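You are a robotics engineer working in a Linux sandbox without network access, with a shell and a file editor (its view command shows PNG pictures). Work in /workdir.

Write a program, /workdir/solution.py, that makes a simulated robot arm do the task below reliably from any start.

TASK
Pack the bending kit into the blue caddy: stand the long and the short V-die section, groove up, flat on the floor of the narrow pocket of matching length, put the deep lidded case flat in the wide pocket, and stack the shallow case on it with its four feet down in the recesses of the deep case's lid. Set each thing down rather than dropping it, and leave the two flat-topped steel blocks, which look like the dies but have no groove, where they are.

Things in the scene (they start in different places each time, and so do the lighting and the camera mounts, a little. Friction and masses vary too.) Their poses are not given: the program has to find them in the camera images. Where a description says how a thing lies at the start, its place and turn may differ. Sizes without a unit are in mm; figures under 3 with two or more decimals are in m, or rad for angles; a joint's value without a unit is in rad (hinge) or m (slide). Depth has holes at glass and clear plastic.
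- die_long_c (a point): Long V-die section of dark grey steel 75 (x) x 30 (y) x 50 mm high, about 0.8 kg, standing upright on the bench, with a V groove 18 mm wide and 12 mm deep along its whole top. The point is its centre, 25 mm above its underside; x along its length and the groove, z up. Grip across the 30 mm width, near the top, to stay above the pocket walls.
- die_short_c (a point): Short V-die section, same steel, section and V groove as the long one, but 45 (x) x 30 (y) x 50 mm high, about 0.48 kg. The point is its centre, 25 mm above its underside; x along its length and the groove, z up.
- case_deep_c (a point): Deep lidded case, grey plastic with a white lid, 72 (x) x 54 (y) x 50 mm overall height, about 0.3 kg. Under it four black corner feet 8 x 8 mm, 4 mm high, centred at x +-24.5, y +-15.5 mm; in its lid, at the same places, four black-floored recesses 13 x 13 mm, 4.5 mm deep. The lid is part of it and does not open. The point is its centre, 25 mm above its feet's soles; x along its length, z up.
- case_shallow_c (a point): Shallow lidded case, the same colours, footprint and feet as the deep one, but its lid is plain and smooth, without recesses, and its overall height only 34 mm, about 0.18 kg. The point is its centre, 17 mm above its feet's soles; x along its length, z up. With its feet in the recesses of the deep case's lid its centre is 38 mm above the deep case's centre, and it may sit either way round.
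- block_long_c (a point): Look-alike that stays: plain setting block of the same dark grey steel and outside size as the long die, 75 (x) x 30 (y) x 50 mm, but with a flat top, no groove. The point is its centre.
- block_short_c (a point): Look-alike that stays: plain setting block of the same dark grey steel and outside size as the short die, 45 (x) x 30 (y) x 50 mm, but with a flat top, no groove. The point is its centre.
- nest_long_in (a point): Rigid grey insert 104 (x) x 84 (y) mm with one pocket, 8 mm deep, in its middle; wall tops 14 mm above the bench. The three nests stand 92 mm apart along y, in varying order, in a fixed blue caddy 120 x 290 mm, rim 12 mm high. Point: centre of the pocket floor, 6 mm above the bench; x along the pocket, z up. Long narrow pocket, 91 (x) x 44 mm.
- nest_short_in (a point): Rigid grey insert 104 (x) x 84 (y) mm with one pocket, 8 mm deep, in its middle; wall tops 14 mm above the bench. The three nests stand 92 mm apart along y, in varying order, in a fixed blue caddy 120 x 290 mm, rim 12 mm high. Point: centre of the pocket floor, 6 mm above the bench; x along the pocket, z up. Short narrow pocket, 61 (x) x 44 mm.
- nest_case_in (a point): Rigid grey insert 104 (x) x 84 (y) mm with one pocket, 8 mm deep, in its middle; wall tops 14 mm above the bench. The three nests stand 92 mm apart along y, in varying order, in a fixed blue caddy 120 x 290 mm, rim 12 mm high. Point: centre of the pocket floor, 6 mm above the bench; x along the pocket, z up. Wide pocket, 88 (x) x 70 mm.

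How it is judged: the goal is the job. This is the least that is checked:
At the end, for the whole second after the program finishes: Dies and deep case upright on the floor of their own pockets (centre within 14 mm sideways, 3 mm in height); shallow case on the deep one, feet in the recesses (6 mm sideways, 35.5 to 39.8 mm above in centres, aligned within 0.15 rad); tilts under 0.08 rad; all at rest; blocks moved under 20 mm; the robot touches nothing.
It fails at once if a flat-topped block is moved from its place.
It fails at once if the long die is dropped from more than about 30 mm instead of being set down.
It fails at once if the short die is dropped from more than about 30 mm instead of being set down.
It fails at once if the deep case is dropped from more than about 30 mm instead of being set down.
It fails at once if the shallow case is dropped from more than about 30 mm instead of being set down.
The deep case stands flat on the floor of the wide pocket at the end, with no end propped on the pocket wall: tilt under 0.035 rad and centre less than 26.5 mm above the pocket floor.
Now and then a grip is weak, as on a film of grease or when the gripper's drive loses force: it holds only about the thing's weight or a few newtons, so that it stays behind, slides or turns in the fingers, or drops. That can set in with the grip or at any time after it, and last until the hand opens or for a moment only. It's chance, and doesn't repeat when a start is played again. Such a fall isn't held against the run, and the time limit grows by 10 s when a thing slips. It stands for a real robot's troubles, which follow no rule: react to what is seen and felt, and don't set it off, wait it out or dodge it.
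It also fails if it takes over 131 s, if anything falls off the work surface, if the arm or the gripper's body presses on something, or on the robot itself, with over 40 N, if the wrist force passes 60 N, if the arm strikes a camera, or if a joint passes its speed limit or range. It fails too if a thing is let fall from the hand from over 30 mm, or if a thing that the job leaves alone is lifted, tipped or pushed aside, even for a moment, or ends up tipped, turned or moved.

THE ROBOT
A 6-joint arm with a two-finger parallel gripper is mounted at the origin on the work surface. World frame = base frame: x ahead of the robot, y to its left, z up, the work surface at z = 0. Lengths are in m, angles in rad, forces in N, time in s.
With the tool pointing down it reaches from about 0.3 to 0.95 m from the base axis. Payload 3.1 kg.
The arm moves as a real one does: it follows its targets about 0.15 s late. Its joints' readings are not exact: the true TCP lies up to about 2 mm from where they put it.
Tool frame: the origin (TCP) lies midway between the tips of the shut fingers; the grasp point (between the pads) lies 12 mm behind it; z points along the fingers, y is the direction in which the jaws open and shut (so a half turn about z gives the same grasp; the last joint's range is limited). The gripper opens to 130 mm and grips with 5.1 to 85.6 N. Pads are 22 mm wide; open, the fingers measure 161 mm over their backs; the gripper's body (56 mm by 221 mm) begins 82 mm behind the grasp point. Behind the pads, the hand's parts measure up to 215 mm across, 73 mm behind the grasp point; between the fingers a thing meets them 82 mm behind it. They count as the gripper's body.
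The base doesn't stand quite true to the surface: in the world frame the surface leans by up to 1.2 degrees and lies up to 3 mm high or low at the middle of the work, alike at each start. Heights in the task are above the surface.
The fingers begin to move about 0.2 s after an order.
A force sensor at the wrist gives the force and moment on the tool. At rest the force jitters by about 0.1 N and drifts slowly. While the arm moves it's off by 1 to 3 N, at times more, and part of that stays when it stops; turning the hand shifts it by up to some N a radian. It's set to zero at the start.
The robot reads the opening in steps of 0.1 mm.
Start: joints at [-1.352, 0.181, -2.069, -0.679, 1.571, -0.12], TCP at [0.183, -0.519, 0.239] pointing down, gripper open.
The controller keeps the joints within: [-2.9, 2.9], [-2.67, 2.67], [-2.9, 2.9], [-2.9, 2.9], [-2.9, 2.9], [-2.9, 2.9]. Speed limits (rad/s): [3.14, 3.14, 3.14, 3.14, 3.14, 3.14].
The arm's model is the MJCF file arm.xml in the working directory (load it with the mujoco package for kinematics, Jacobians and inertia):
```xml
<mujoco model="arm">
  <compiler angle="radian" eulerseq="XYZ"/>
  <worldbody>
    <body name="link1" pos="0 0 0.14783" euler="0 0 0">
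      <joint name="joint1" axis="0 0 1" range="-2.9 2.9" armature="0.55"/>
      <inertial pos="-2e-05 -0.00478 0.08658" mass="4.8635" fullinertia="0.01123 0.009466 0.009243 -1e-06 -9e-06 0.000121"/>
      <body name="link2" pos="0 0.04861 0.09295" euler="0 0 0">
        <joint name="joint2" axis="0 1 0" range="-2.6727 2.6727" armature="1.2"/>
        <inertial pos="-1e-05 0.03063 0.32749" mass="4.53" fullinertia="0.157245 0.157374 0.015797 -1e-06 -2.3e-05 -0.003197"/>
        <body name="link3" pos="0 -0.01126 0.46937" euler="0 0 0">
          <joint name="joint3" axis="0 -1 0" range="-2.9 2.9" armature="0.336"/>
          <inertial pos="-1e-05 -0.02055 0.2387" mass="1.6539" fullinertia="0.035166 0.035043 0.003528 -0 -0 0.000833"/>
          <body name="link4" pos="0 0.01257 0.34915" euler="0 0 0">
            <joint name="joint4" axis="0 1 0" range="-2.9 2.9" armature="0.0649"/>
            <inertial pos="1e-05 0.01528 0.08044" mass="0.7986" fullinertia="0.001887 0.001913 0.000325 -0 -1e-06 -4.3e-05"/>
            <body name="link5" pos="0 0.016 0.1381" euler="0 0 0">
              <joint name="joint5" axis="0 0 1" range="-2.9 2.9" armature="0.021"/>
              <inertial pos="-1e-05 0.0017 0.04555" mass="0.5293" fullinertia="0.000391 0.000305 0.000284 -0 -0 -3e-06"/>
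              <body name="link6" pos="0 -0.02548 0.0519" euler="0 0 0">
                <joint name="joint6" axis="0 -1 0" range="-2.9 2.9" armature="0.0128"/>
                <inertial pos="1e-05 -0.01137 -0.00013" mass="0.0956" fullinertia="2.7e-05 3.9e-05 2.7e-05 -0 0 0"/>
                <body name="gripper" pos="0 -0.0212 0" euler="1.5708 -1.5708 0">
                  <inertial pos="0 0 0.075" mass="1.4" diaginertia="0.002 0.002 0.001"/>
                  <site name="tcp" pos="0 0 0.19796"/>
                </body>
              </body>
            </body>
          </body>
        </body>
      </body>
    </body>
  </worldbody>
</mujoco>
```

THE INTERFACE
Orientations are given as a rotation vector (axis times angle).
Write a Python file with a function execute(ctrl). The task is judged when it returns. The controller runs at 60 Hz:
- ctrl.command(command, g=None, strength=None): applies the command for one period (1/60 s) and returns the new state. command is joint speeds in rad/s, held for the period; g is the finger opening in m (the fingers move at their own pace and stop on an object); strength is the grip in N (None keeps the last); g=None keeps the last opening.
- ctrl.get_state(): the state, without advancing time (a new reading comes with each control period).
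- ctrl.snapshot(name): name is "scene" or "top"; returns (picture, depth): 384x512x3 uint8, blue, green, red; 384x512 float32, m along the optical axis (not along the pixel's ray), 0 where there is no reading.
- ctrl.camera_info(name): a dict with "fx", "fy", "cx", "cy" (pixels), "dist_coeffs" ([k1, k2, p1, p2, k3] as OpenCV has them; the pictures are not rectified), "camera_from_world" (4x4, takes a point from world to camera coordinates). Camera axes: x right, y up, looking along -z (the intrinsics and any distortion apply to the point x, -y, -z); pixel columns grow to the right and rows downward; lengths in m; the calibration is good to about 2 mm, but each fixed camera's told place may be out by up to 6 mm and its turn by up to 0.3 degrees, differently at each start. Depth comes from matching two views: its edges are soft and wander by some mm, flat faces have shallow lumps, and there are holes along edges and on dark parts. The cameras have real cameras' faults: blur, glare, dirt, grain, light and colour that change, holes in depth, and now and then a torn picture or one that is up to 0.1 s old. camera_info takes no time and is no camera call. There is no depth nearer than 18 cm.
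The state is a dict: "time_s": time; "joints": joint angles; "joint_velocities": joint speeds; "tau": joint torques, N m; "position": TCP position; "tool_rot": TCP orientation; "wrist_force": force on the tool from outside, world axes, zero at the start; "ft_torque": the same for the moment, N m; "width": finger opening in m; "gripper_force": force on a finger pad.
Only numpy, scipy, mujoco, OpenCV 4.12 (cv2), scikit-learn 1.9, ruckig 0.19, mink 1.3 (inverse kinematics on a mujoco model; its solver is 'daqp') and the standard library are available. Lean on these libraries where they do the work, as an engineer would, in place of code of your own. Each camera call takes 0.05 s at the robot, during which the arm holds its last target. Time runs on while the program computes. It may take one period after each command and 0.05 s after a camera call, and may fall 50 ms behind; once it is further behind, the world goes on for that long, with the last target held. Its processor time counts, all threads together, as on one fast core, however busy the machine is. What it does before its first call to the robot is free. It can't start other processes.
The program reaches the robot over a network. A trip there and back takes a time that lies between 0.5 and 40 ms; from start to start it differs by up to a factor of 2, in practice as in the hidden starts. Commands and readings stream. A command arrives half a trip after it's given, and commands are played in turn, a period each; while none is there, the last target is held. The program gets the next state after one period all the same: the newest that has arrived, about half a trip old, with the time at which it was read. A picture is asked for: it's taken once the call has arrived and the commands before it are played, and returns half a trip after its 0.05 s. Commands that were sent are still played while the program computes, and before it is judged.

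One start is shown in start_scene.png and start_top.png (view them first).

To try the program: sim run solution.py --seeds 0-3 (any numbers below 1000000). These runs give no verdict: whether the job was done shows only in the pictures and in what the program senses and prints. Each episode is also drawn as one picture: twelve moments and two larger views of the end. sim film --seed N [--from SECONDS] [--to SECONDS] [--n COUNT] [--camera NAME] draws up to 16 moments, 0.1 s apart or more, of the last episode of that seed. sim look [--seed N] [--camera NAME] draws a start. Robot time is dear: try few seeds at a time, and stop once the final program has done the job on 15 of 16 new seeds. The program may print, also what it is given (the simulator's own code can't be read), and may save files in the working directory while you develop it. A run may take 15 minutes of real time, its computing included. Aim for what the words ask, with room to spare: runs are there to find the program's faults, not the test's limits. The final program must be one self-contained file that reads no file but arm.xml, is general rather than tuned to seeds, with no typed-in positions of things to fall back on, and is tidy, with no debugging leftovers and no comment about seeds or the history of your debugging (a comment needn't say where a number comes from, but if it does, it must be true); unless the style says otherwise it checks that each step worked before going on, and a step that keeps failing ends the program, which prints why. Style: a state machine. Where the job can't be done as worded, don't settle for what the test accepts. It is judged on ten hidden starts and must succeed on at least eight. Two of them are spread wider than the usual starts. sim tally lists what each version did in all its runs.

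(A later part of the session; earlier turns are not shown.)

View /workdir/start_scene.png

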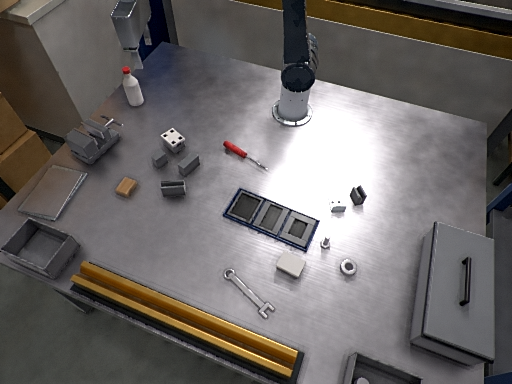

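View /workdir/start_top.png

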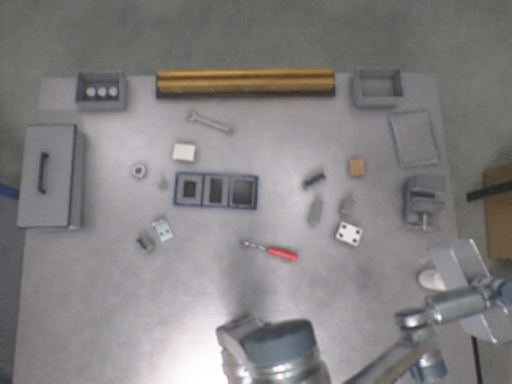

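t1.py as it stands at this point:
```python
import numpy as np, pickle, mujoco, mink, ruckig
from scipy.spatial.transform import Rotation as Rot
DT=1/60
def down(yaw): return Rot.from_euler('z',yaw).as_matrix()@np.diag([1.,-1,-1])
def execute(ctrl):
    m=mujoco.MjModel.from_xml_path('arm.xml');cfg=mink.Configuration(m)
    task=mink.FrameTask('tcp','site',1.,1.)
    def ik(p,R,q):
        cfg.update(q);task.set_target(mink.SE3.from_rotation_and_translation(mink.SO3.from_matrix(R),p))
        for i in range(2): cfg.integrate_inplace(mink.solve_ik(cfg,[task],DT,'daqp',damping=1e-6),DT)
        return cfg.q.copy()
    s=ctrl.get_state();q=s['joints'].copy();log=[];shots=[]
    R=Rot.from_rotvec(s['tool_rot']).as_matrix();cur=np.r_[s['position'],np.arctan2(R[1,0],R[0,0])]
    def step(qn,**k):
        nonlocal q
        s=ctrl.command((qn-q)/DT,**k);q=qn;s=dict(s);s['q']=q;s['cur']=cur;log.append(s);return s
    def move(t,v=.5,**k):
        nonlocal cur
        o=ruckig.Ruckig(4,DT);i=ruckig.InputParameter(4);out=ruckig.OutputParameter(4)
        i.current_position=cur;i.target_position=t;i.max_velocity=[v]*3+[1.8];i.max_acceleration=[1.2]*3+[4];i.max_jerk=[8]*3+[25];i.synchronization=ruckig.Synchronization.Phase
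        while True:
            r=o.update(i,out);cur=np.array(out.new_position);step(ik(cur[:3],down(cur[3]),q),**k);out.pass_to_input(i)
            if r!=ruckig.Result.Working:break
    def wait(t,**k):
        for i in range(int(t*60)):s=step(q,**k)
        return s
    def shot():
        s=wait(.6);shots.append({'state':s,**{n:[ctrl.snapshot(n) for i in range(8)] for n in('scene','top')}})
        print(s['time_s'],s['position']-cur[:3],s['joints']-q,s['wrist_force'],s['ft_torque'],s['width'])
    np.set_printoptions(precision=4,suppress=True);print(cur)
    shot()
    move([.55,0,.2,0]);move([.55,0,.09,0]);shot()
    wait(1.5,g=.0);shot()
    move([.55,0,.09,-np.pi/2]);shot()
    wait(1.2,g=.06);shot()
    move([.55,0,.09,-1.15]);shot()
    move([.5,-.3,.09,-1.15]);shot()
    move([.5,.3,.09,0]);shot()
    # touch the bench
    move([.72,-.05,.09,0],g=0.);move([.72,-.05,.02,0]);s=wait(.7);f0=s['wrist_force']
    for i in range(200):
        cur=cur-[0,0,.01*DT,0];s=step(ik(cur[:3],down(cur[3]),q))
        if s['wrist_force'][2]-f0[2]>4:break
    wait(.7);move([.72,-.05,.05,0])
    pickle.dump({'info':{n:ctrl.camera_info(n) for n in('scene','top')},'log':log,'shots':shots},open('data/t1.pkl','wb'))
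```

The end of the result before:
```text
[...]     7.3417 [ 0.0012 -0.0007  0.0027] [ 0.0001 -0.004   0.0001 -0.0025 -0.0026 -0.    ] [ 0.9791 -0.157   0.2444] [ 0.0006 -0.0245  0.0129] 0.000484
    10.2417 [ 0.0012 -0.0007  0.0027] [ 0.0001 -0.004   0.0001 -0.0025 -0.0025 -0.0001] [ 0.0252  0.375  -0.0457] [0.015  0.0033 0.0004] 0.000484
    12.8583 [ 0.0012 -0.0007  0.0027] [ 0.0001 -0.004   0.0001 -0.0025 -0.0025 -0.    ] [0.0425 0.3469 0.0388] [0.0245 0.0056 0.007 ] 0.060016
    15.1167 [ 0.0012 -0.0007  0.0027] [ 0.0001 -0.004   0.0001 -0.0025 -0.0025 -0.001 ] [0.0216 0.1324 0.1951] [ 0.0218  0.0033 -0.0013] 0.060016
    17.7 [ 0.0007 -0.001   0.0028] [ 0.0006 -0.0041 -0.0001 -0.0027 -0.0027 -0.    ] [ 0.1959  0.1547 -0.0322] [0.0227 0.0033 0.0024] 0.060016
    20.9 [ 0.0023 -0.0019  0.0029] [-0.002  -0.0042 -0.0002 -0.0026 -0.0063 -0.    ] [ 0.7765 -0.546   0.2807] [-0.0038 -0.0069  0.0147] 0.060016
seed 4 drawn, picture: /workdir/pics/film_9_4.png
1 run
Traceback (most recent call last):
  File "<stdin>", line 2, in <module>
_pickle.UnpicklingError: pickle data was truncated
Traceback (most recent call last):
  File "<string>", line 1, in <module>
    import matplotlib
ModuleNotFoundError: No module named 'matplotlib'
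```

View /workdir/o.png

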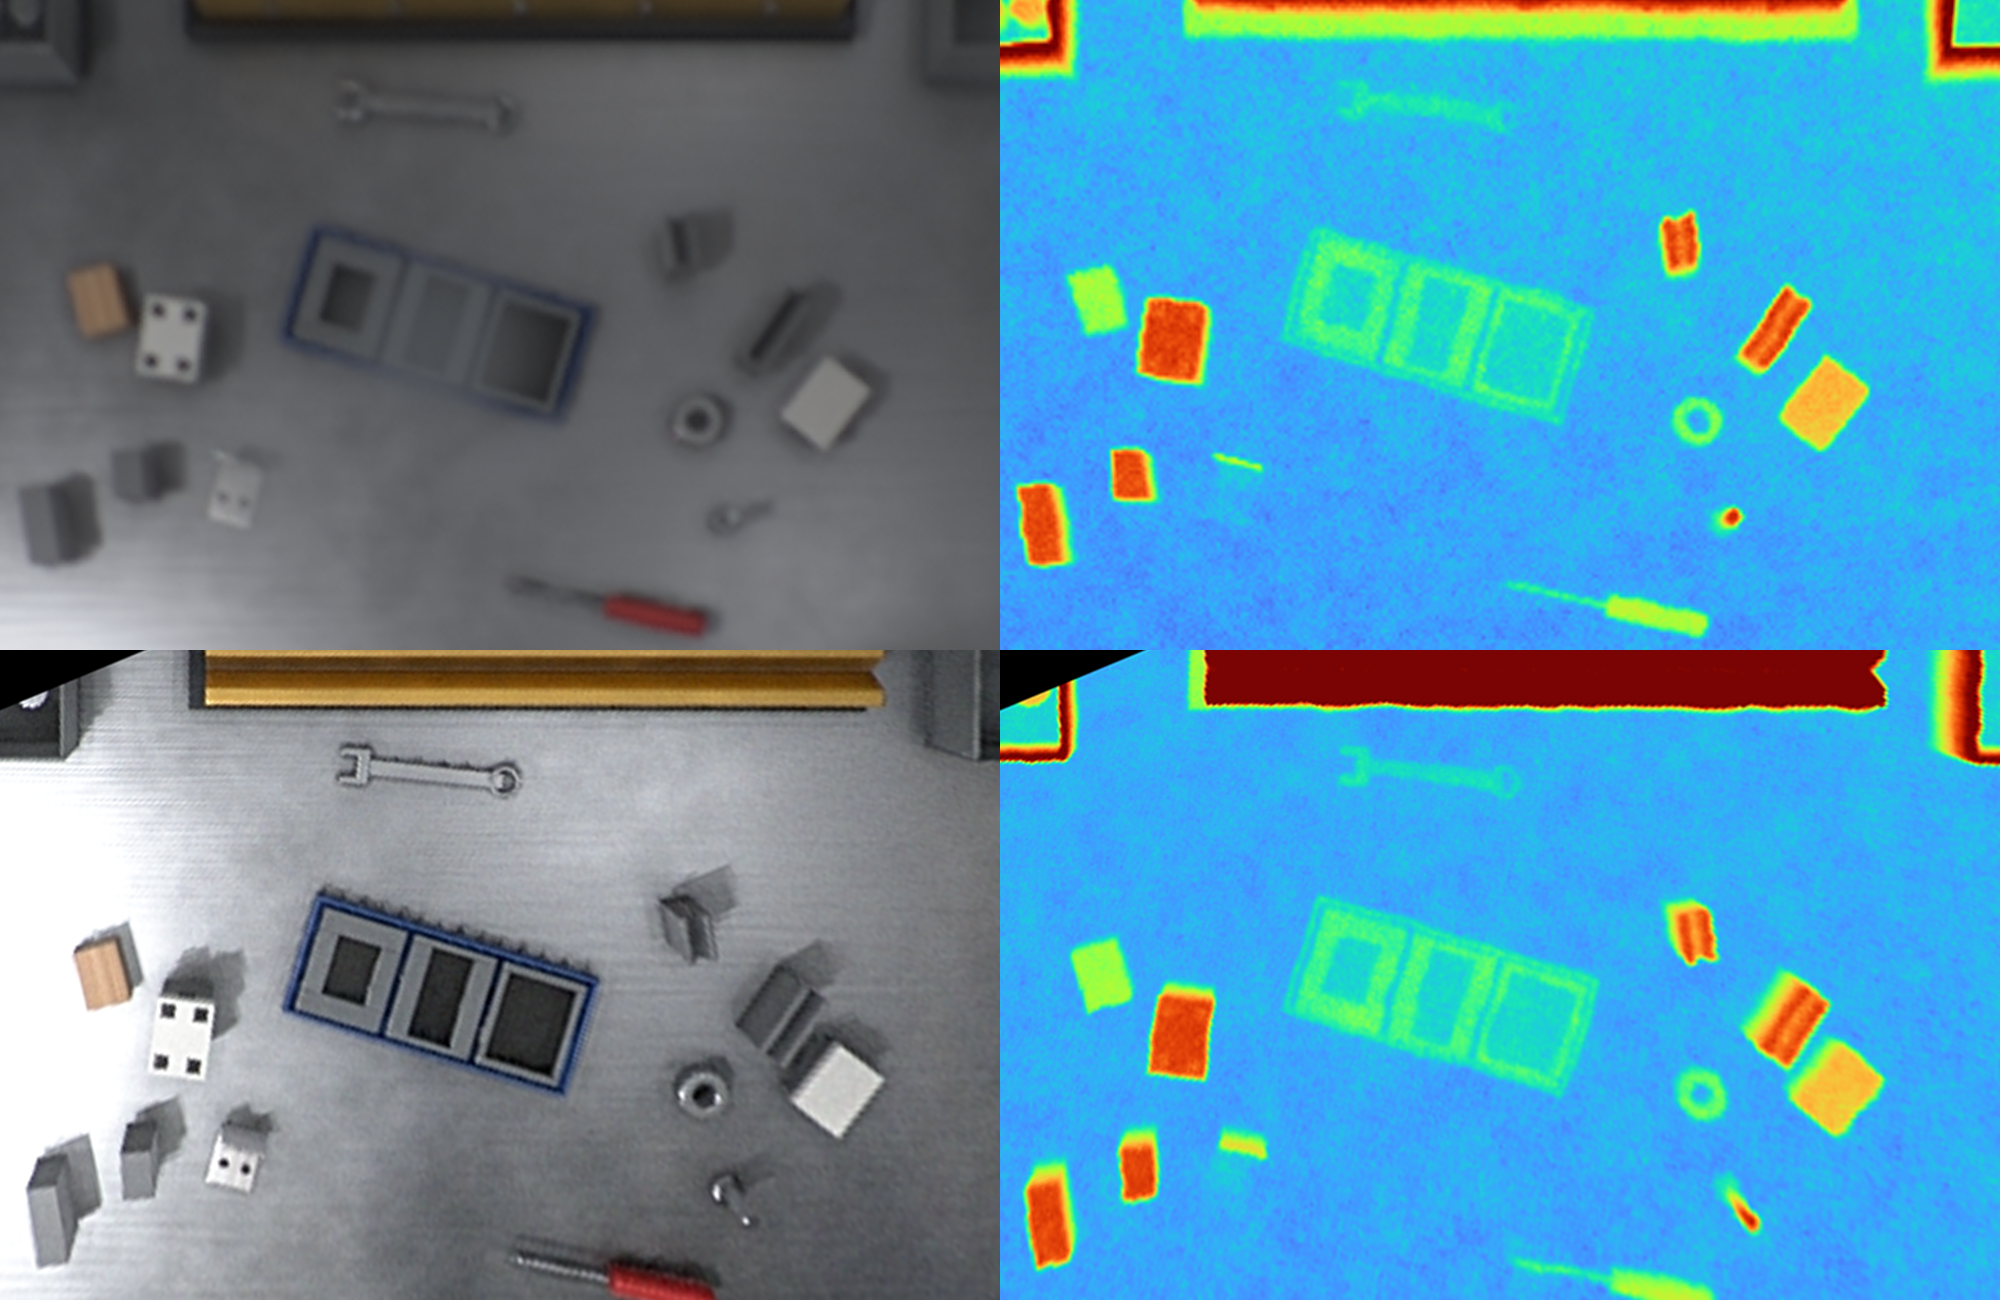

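```bash
cd /workdir; ls -la data/t1.pkl; python - <<'E'
s=open('t1.py').read()
s=s.replace("'shots':shots},open('data/t1.pkl','wb'))","},open('data/t1.pkl','wb'))\n    for i,x in enumerate(shots):pickle.dump(x,open(f'data/t1_{i}.pkl','wb'))")
open('t1.py','w').write(s)
E
sim run t1.py --seeds 5; python - <<'E'
import pickle,numpy as np,cv2
d=pickle.load(open('data/t1.pkl','rb'))
r=[]
for i in range(1,7):
    s=pickle.load(open(f'data/t1_{i}.pkl','rb'))
    a=np.median([x for x,_ in s['scene']],0).astype('u1')[60:260,150:350]
    b=np.median([x for x,_ in s['top']],0).astype('u1')[100:300,150:350]
    r.append(cv2.resize(np.hstack([a,b]),None,fx=2.4,fy=2.4,interpolation=cv2.INTER_CUBIC))
cv2.imwrite('o.png',np.vstack([np.hstack(r[i:i+2]) for i in(0,2,4)]))
np.set_printoptions(precision=4,suppress=True,linewidth=200)
for s in d['log'][-150:-20:3]:print(round(s['time_s'],2),s['cur'][2].round(4),s['position'],s['wrist_force'],s['ft_torque'])
for s in d['log'][30:250:6]:print(round(s['time_s'],2),s['q'],s['joints']-s['q'],s['wrist_force'])
print([(round(s['time_s'],2),round(s['width'],4)) for s in d['log'][240:340:4]])
E
```

View /workdir/o.png

```text
-rw-r--r-- 1 agent agent 67108864 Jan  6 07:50 data/t1.pkl
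seed 5: ran (29.27 s, 0.08 s of it while the program computed)
  peaks (forces smoothed over 0.04 s; joint_speed as a share of its limit): {'wrist_N': 16.22, 'joint_speed': 0.58}
  printed:
    [ 0.1833 -0.518   0.2358 -1.232 ]
    0.6 [-0. -0.  0.] [-0.      0.      0.0001  0.     -0.      0.    ] [ 0.0033 -0.0575 -0.0563] [ 0.0053 -0.0024 -0.0014] 0.130438
    4.4167 [ 0.0013 -0.0008  0.0029] [ 0.     -0.0043  0.0003 -0.0024 -0.0027  0.    ] [-0.2727 -0.6342  0.1925] [-0.0188  0.0411  0.0208] 0.130438
    7.3417 [ 0.0012 -0.0007  0.0027] [ 0.0001 -0.004   0.0001 -0.0025 -0.0025  0.    ] [-0.3913 -0.6797  0.04  ] [-0.024   0.0199  0.0253] 0.000484
    10.2417 [ 0.0012 -0.0007  0.0027] [ 0.0001 -0.004   0.0001 -0.0025 -0.0024 -0.0001] [0.2791 0.0841 0.0306] [ 0.0177 -0.015  -0.017 ] 0.000484
    12.8667 [ 0.0012 -0.0007  0.0027] [ 0.0001 -0.004   0.0001 -0.0025 -0.0024 -0.    ] [0.5127 0.0606 0.0573] [ 0.0237 -0.0225 -0.0093] 0.060016
    15.1167 [ 0.0012 -0.0007  0.0027] [ 0.0001 -0.004   0.0001 -0.0025 -0.0024 -0.001 ] [-0.1602  0.0128 -0.1284] [ 0.0145 -0.0005  0.006 ] 0.060016
    17.7083 [ 0.0007 -0.001   0.0028] [ 0.0006 -0.0041 -0.0001 -0.0026 -0.0027 -0.    ] [ 0.072   0.0169 -0.3137] [ 0.0136 -0.0006 -0.003 ] 0.060016
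    20.9083 [ 0.0023 -0.0019  0.0029] [-0.002  -0.0042 -0.0002 -0.0026 -0.0063 -0.    ] [-0.4953 -1.0197  0.2696] [-0.0352  0.0343  0.0292] 0.060016
seed 5 drawn, picture: /workdir/pics/film_10_5.png
1 run
25.4 0.0097 [ 0.7214 -0.0509  0.0145] [-0.5059 -0.7396  0.0573] [-0.0278  0.0272  0.0236]
25.45 0.0092 [ 0.7215 -0.0509  0.014 ] [-0.3289 -0.604  -0.0692] [-0.0392  0.0237  0.023 ]
25.5 0.0087 [ 0.7215 -0.0509  0.0135] [-0.3296 -0.8275 -0.0842] [-0.0346  0.0226  0.0263]
25.55 0.0082 [ 0.7215 -0.0509  0.013 ] [-0.4165 -0.6572 -0.0798] [-0.0306  0.0321  0.0265]
25.6 0.0077 [ 0.7215 -0.0509  0.0125] [-0.3617 -0.7952 -0.0647] [-0.0314  0.0221  0.0287]
25.65 0.0072 [ 0.7215 -0.0509  0.012 ] [-0.2175 -0.5633 -0.1431] [-0.0291  0.0282  0.0288]
25.7 0.0067 [ 0.7215 -0.0509  0.0115] [-0.2737 -0.5715  0.1446] [-0.0202  0.032   0.0226]
25.75 0.0062 [ 0.7215 -0.0509  0.011 ] [-0.4537 -0.5092  0.0767] [-0.0218  0.0253  0.0192]
25.8 0.0057 [ 0.7215 -0.0509  0.0105] [-0.3526 -0.8839 -0.1419] [-0.0254  0.0324  0.0251]
25.85 0.0052 [ 0.7215 -0.0509  0.01  ] [-0.223  -0.7275  0.0112] [-0.0232  0.0285  0.031 ]
25.9 0.0047 [ 0.7215 -0.0509  0.0095] [-0.6178 -0.7323 -0.0843] [-0.027   0.0393  0.0306]
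25.95 0.0042 [ 0.7215 -0.0509  0.009 ] [-0.5246 -0.8565 -0.0235] [-0.0217  0.0279  0.0254]
26.0 0.0037 [ 0.7215 -0.0509  0.0085] [-0.4381 -0.6407 -0.0293] [-0.023   0.0181  0.0237]
26.05 0.0032 [ 0.7215 -0.0509  0.008 ] [-0.4546 -0.8061  0.0857] [-0.024   0.0261  0.0309]
26.1 0.0027 [ 0.7215 -0.0509  0.0075] [-0.3927 -0.7114  0.1726] [-0.0217  0.0319  0.023 ]
26.15 0.0022 [ 0.7215 -0.0509  0.007 ] [-0.6356 -0.584   0.1538] [-0.0201  0.0218  0.0345]
26.2 0.0017 [ 0.7215 -0.0509  0.0065] [-0.305  -0.5782  0.1214] [-0.0262  0.0297  0.0305]
26.25 0.0012 [ 0.7215 -0.0509  0.006 ] [-0.4895 -0.6846  0.1917] [-0.0193  0.0262  0.0331]
26.3 0.0007 [ 0.7215 -0.0509  0.0055] [-0.3484 -0.5971 -0.0311] [-0.0272  0.0261  0.0273]
26.35 0.0002 [ 0.7215 -0.0509  0.005 ] [-0.3677 -0.5511 -0.0762] [-0.0256  0.0164  0.0256]
26.4 -0.0003 [ 0.7215 -0.0509  0.0045] [-0.3495 -0.7637  0.1445] [-0.0184  0.0162  0.0202]
26.45 -0.0008 [ 0.7215 -0.0509  0.004 ] [-0.0964 -0.7517 -0.419 ] [-0.0318  0.0228  0.0196]
26.5 -0.0013 [ 0.7215 -0.0509  0.0035] [-0.0232 -0.475  -0.0225] [-0.0199  0.0135  0.0314]
26.55 -0.0018 [ 0.7215 -0.0509  0.003 ] [-0.0137 -0.6124 -0.0555] [-0.0095  0.0173  0.0102]
26.6 -0.0022 [ 0.7216 -0.0509  0.0028] [-1.9797 -0.4194  1.9304] [0.0287 0.3249 0.025 ]
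26.65 -0.0022 [ 0.7216 -0.0509  0.0027] [-8.3346  0.1631 10.3843] [0.1839 1.6726 0.0452]
26.7 -0.0022 [ 0.7217 -0.0509  0.0027] [-10.0744   0.392   12.943 ] [0.2118 2.1086 0.0364]
26.75 -0.0022 [ 0.7217 -0.0509  0.0027] [-10.1434   0.3307  12.3146] [0.2102 2.1116 0.0416]
26.8 -0.0022 [ 0.7217 -0.0509  0.0027] [-10.2721   0.4303  12.1145] [0.2118 2.1329 0.0364]
26.85 -0.0022 [ 0.7217 -0.0509  0.0027] [-10.3049   0.4544  12.343 ] [0.225  2.1736 0.0445]
26.9 -0.0022 [ 0.7217 -0.0509  0.0027] [-10.4941   0.4363  12.49  ] [0.2204 2.1923 0.0396]
26.95 -0.0022 [ 0.7217 -0.0509  0.0027] [-10.596    0.4505  12.7678] [0.221  2.1965 0.036 ]
27.0 -0.0022 [ 0.7217 -0.0509  0.0027] [-10.4828   0.2932  12.6834] [0.2176 2.204  0.038 ]
27.05 -0.0022 [ 0.7217 -0.0509  0.0027] [-10.4833   0.3793  12.4717] [0.2184 2.1992 0.0348]
27.1 -0.0022 [ 0.7216 -0.0509  0.0027] [-10.7252   0.1858  12.6494] [0.2242 2.2065 0.0336]
27.15 -0.0022 [ 0.7217 -0.0509  0.0027] [-10.4632   0.5802  12.599 ] [0.2289 2.2057 0.0372]
27.2 -0.0022 [ 0.7217 -0.0509  0.0027] [-10.6294   0.4619  12.5241] [0.2203 2.2065 0.0429]
27.25 -0.0022 [ 0.7217 -0.0509  0.0027] [-10.7437   0.3388  12.5128] [0.2225 2.195  0.046 ]
27.3 -0.0022 [ 0.7217 -0.0509  0.0027] [-10.7139   0.5803  12.4717] [0.2209 2.2077 0.046 ]
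27.35 -0.0018 [ 0.7217 -0.0509  0.0027] [-10.556    0.4186  12.5555] [0.2188 2.2053 0.0354]
27.4 -0.0 [ 0.7217 -0.0509  0.0027] [-10.4986   0.482   12.5639] [0.223  2.2024 0.034 ]
27.45 0.004 [ 0.7217 -0.0509  0.0027] [-10.6129   0.5058  12.5974] [0.2245 2.2061 0.0436]
27.5 0.0105 [ 0.7216 -0.0509  0.0028] [ 0.3656 -0.6942 -0.452 ] [-0.0354 -0.0149  0.0309]
27.55 0.0187 [ 0.7208 -0.0508  0.0041] [-0.5073 -1.32   -1.7469] [-0.0839  0.0241  0.0273]
0.52 [-1.3521  0.1848 -2.0694 -0.6768  1.5733 -0.1201] [-0.      0.      0.0001  0.     -0.      0.    ] [ 0.0055  0.0645 -0.099 ]
1.43 [-1.351   0.1839 -2.0753 -0.6884  1.5708 -0.119 ] [-0.0012  0.001   0.006   0.0115  0.0025 -0.0011] [-0.1474  0.0521 -0.118 ]
1.53 [-1.3475  0.1813 -2.0793 -0.6897  1.5708 -0.1205] [-0.0047  0.0035  0.0099  0.009   0.0015  0.0004] [ 0.3542 -0.4112 -0.2859]
1.63 [-1.3286  0.1679 -2.0995 -0.6966  1.5708 -0.1279] [-0.0236  0.0131  0.0251  0.0086 -0.0004  0.0079] [-0.3486 -0.4228 -0.0627]
1.73 [-1.2876  0.1414 -2.1392 -0.7098  1.5708 -0.1416] [-0.0498  0.028   0.047   0.0141 -0.0065  0.018 ] [-1.1406 -2.1574  0.5072]
1.83 [-1.2201  0.1046 -2.1932 -0.727   1.5708 -0.1573] [-0.0827  0.0423  0.0678  0.0198 -0.0058  0.0223] [-0.8747 -1.7221  0.1681]
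1.93 [-1.1227  0.0644 -2.2518 -0.7454  1.5708 -0.1685] [-0.1219  0.0503  0.0795  0.023  -0.0058  0.0199] [-1.1055 -1.323  -0.0682]
2.03 [-1.0048  0.0328 -2.2997 -0.7618  1.5708 -0.1692] [-0.1545  0.0448  0.0735  0.0224 -0.0058  0.0093] [ 1.2526 -1.0468  1.5598]
2.13 [-0.8764  0.0167 -2.3304 -0.7763  1.5708 -0.1598] [-0.1752  0.0279  0.055   0.0205 -0.0054 -0.004 ] [-0.4639 -0.221   0.5685]
2.23 [-0.7414  0.0179 -2.3431 -0.7902  1.5708 -0.1436] [-0.1879  0.0053  0.0314  0.0193 -0.0054 -0.0164] [ 0.3391 -0.2726 -0.1763]
2.33 [-0.6044  0.0368 -2.3374 -0.8034  1.5708 -0.1256] [-0.1923 -0.0192  0.006   0.0182 -0.0053 -0.0221] [-1.0551 -1.2113 -0.8567]
2.43 [-0.4705  0.0717 -2.3131 -0.814   1.5708 -0.1106] [-0.1905 -0.0452 -0.0213  0.0145 -0.0003 -0.0212] [-0.9036 -3.0463  1.0731]
2.53 [-0.3457  0.119  -2.2712 -0.8194  1.5708 -0.1031] [-0.1816 -0.0653 -0.0504  0.0099 -0.0001 -0.014 ] [-0.071  -1.1996 -0.1173]
2.63 [-0.2451  0.1682 -2.2206 -0.818   1.5708 -0.1044] [-0.1558 -0.0739 -0.0675  0.0012 -0.     -0.0032] [-0.3968  1.2465  1.3372]
2.73 [-0.1769  0.2078 -2.1755 -0.8125  1.5708 -0.1107] [-0.1161 -0.0675 -0.0681 -0.0058  0.0002  0.0054] [0.674  1.5012 0.0331]
2.83 [-0.1371  0.2334 -2.1445 -0.8071  1.5708 -0.1169] [-0.0752 -0.0517 -0.055  -0.0112  0.0003  0.0097] [ 1.3176  0.4131 -0.1477]
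2.93 [-0.1218  0.2438 -2.1315 -0.8045  1.5708 -0.1198] [-0.0379 -0.0318 -0.0333 -0.0104  0.0004  0.0076] [ 2.1632  0.3581 -0.1477]
3.03 [-0.1201  0.245  -2.13   -0.8042  1.5708 -0.1201] [-0.0124 -0.0159 -0.0147 -0.0071  0.0003  0.004 ] [ 1.1375  0.2505 -0.1668]
3.13 [-0.1201  0.2474 -2.132  -0.8086  1.5708 -0.1201] [-0.003  -0.0112 -0.0039 -0.0006 -0.0003  0.0019] [-0.3904 -0.4369  0.1041]
3.23 [-0.1201  0.2644 -2.1451 -0.8387  1.5708 -0.1201] [-0.0008 -0.0233  0.011   0.0287 -0.0013  0.001 ] [-1.1146 -0.6187  0.1987]
3.33 [-0.1201  0.305  -2.1729 -0.907   1.5708 -0.1201] [-0.0005 -0.0497  0.0337  0.0718 -0.0017  0.0006] [-0.3307 -0.9968  3.0464]
3.43 [-0.1201  0.3637 -2.2057 -0.9986  1.5708 -0.1201] [-0.0005 -0.076   0.0451  0.1098 -0.0017  0.0005] [-1.2588 -1.0584  1.3152]
3.53 [-0.1201  0.4249 -2.2324 -1.0865  1.5708 -0.1201] [-0.0005 -0.0871  0.0431  0.1204 -0.0017  0.0005] [-0.5015 -0.8127 -0.0431]
3.63 [-0.1201  0.4683 -2.2476 -1.1451  1.5708 -0.1201] [-0.0007 -0.0736  0.0311  0.0975 -0.0017  0.0005] [-0.9029 -0.2112 -1.449 ]
3.73 [-0.1201  0.4845 -2.2526 -1.1662  1.5708 -0.1201] [-0.0025 -0.0426  0.0169  0.0546 -0.0017  0.0005] [ 0.3124  0.0178 -2.1236]
3.83 [-0.1201  0.4858 -2.253  -1.168   1.5708 -0.1201] [-0.0034 -0.0176  0.0077  0.0206 -0.0042  0.0005] [-0.0878 -1.0246 -1.7673]
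3.93 [-0.1201  0.4858 -2.253  -1.168   1.5708 -0.1201] [-0.003  -0.0082  0.0038  0.0053 -0.0026  0.0003] [-0.5224 -1.1148 -0.2394]
4.03 [-0.1201  0.4858 -2.253  -1.168   1.5708 -0.1201] [-0.002  -0.0057  0.0021  0.0001 -0.0027  0.0002] [-0.1869 -0.8189  0.1536]
4.13 [-0.1201  0.4858 -2.253  -1.168   1.5708 -0.1201] [-0.0011 -0.005   0.0012 -0.0016 -0.0027  0.0001] [-0.6056 -0.4741 -0.0904]
4.23 [-0.1201  0.4858 -2.253  -1.168   1.5708 -0.1201] [-0.0005 -0.0046  0.0007 -0.0021 -0.0027  0.0001] [-0.4956 -0.7509  0.1434]
4.33 [-0.1201  0.4858 -2.253  -1.168   1.5708 -0.1201] [-0.0001 -0.0044  0.0004 -0.0023 -0.0027  0.    ] [-0.4924 -0.5813  0.0777]
5.26 [-0.1201  0.4858 -2.253  -1.168   1.5708 -0.1201] [ 0.0001 -0.004   0.0001 -0.0025 -0.0025 -0.    ] [-0.1995 -0.8198  0.0304]
5.36 [-0.1201  0.4858 -2.253  -1.168   1.5708 -0.1201] [ 0.0001 -0.004   0.0001 -0.0025 -0.0025 -0.    ] [-0.3772 -0.6071  0.1544]
5.46 [-0.1201  0.4858 -2.253  -1.168   1.5708 -0.1201] [ 0.0001 -0.004   0.0001 -0.0025 -0.0025 -0.    ] [-0.3179 -0.6242  0.1378]
5.56 [-0.1201  0.4858 -2.253  -1.168   1.5708 -0.1201] [ 0.0001 -0.004   0.0001 -0.0025 -0.0026  0.    ] [-0.1727 -0.7954  0.1615]
5.66 [-0.1201  0.4858 -2.253  -1.168   1.5708 -0.1201] [ 0.0001 -0.004   0.0001 -0.0025 -0.0026  0.    ] [-0.2177 -0.8091 -0.0129]
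5.76 [-0.1201  0.4858 -2.253  -1.168   1.5708 -0.1201] [ 0.0001 -0.004   0.0001 -0.0025 -0.0026  0.    ] [-0.3834 -0.8746 -0.0365]
[(5.66, 0.0783), (5.72, 0.0584), (5.79, 0.0385), (5.86, 0.0184), (5.92, 0.0047), (5.99, 0.0012), (6.06, 0.0005), (6.12, 0.0005), (6.19, 0.0005), (6.26, 0.0005), (6.33, 0.0005), (6.39, 0.0005), (6.46, 0.0005), (6.53, 0.0005), (6.59, 0.0005), (6.66, 0.0005), (6.72, 0.0005), (6.79, 0.0005), (6.86, 0.0005), (6.92, 0.0005), (6.99, 0.0005), (7.06, 0.0005), (7.12, 0.0005), (7.19, 0.0005), (7.26, 0.0005)]
```

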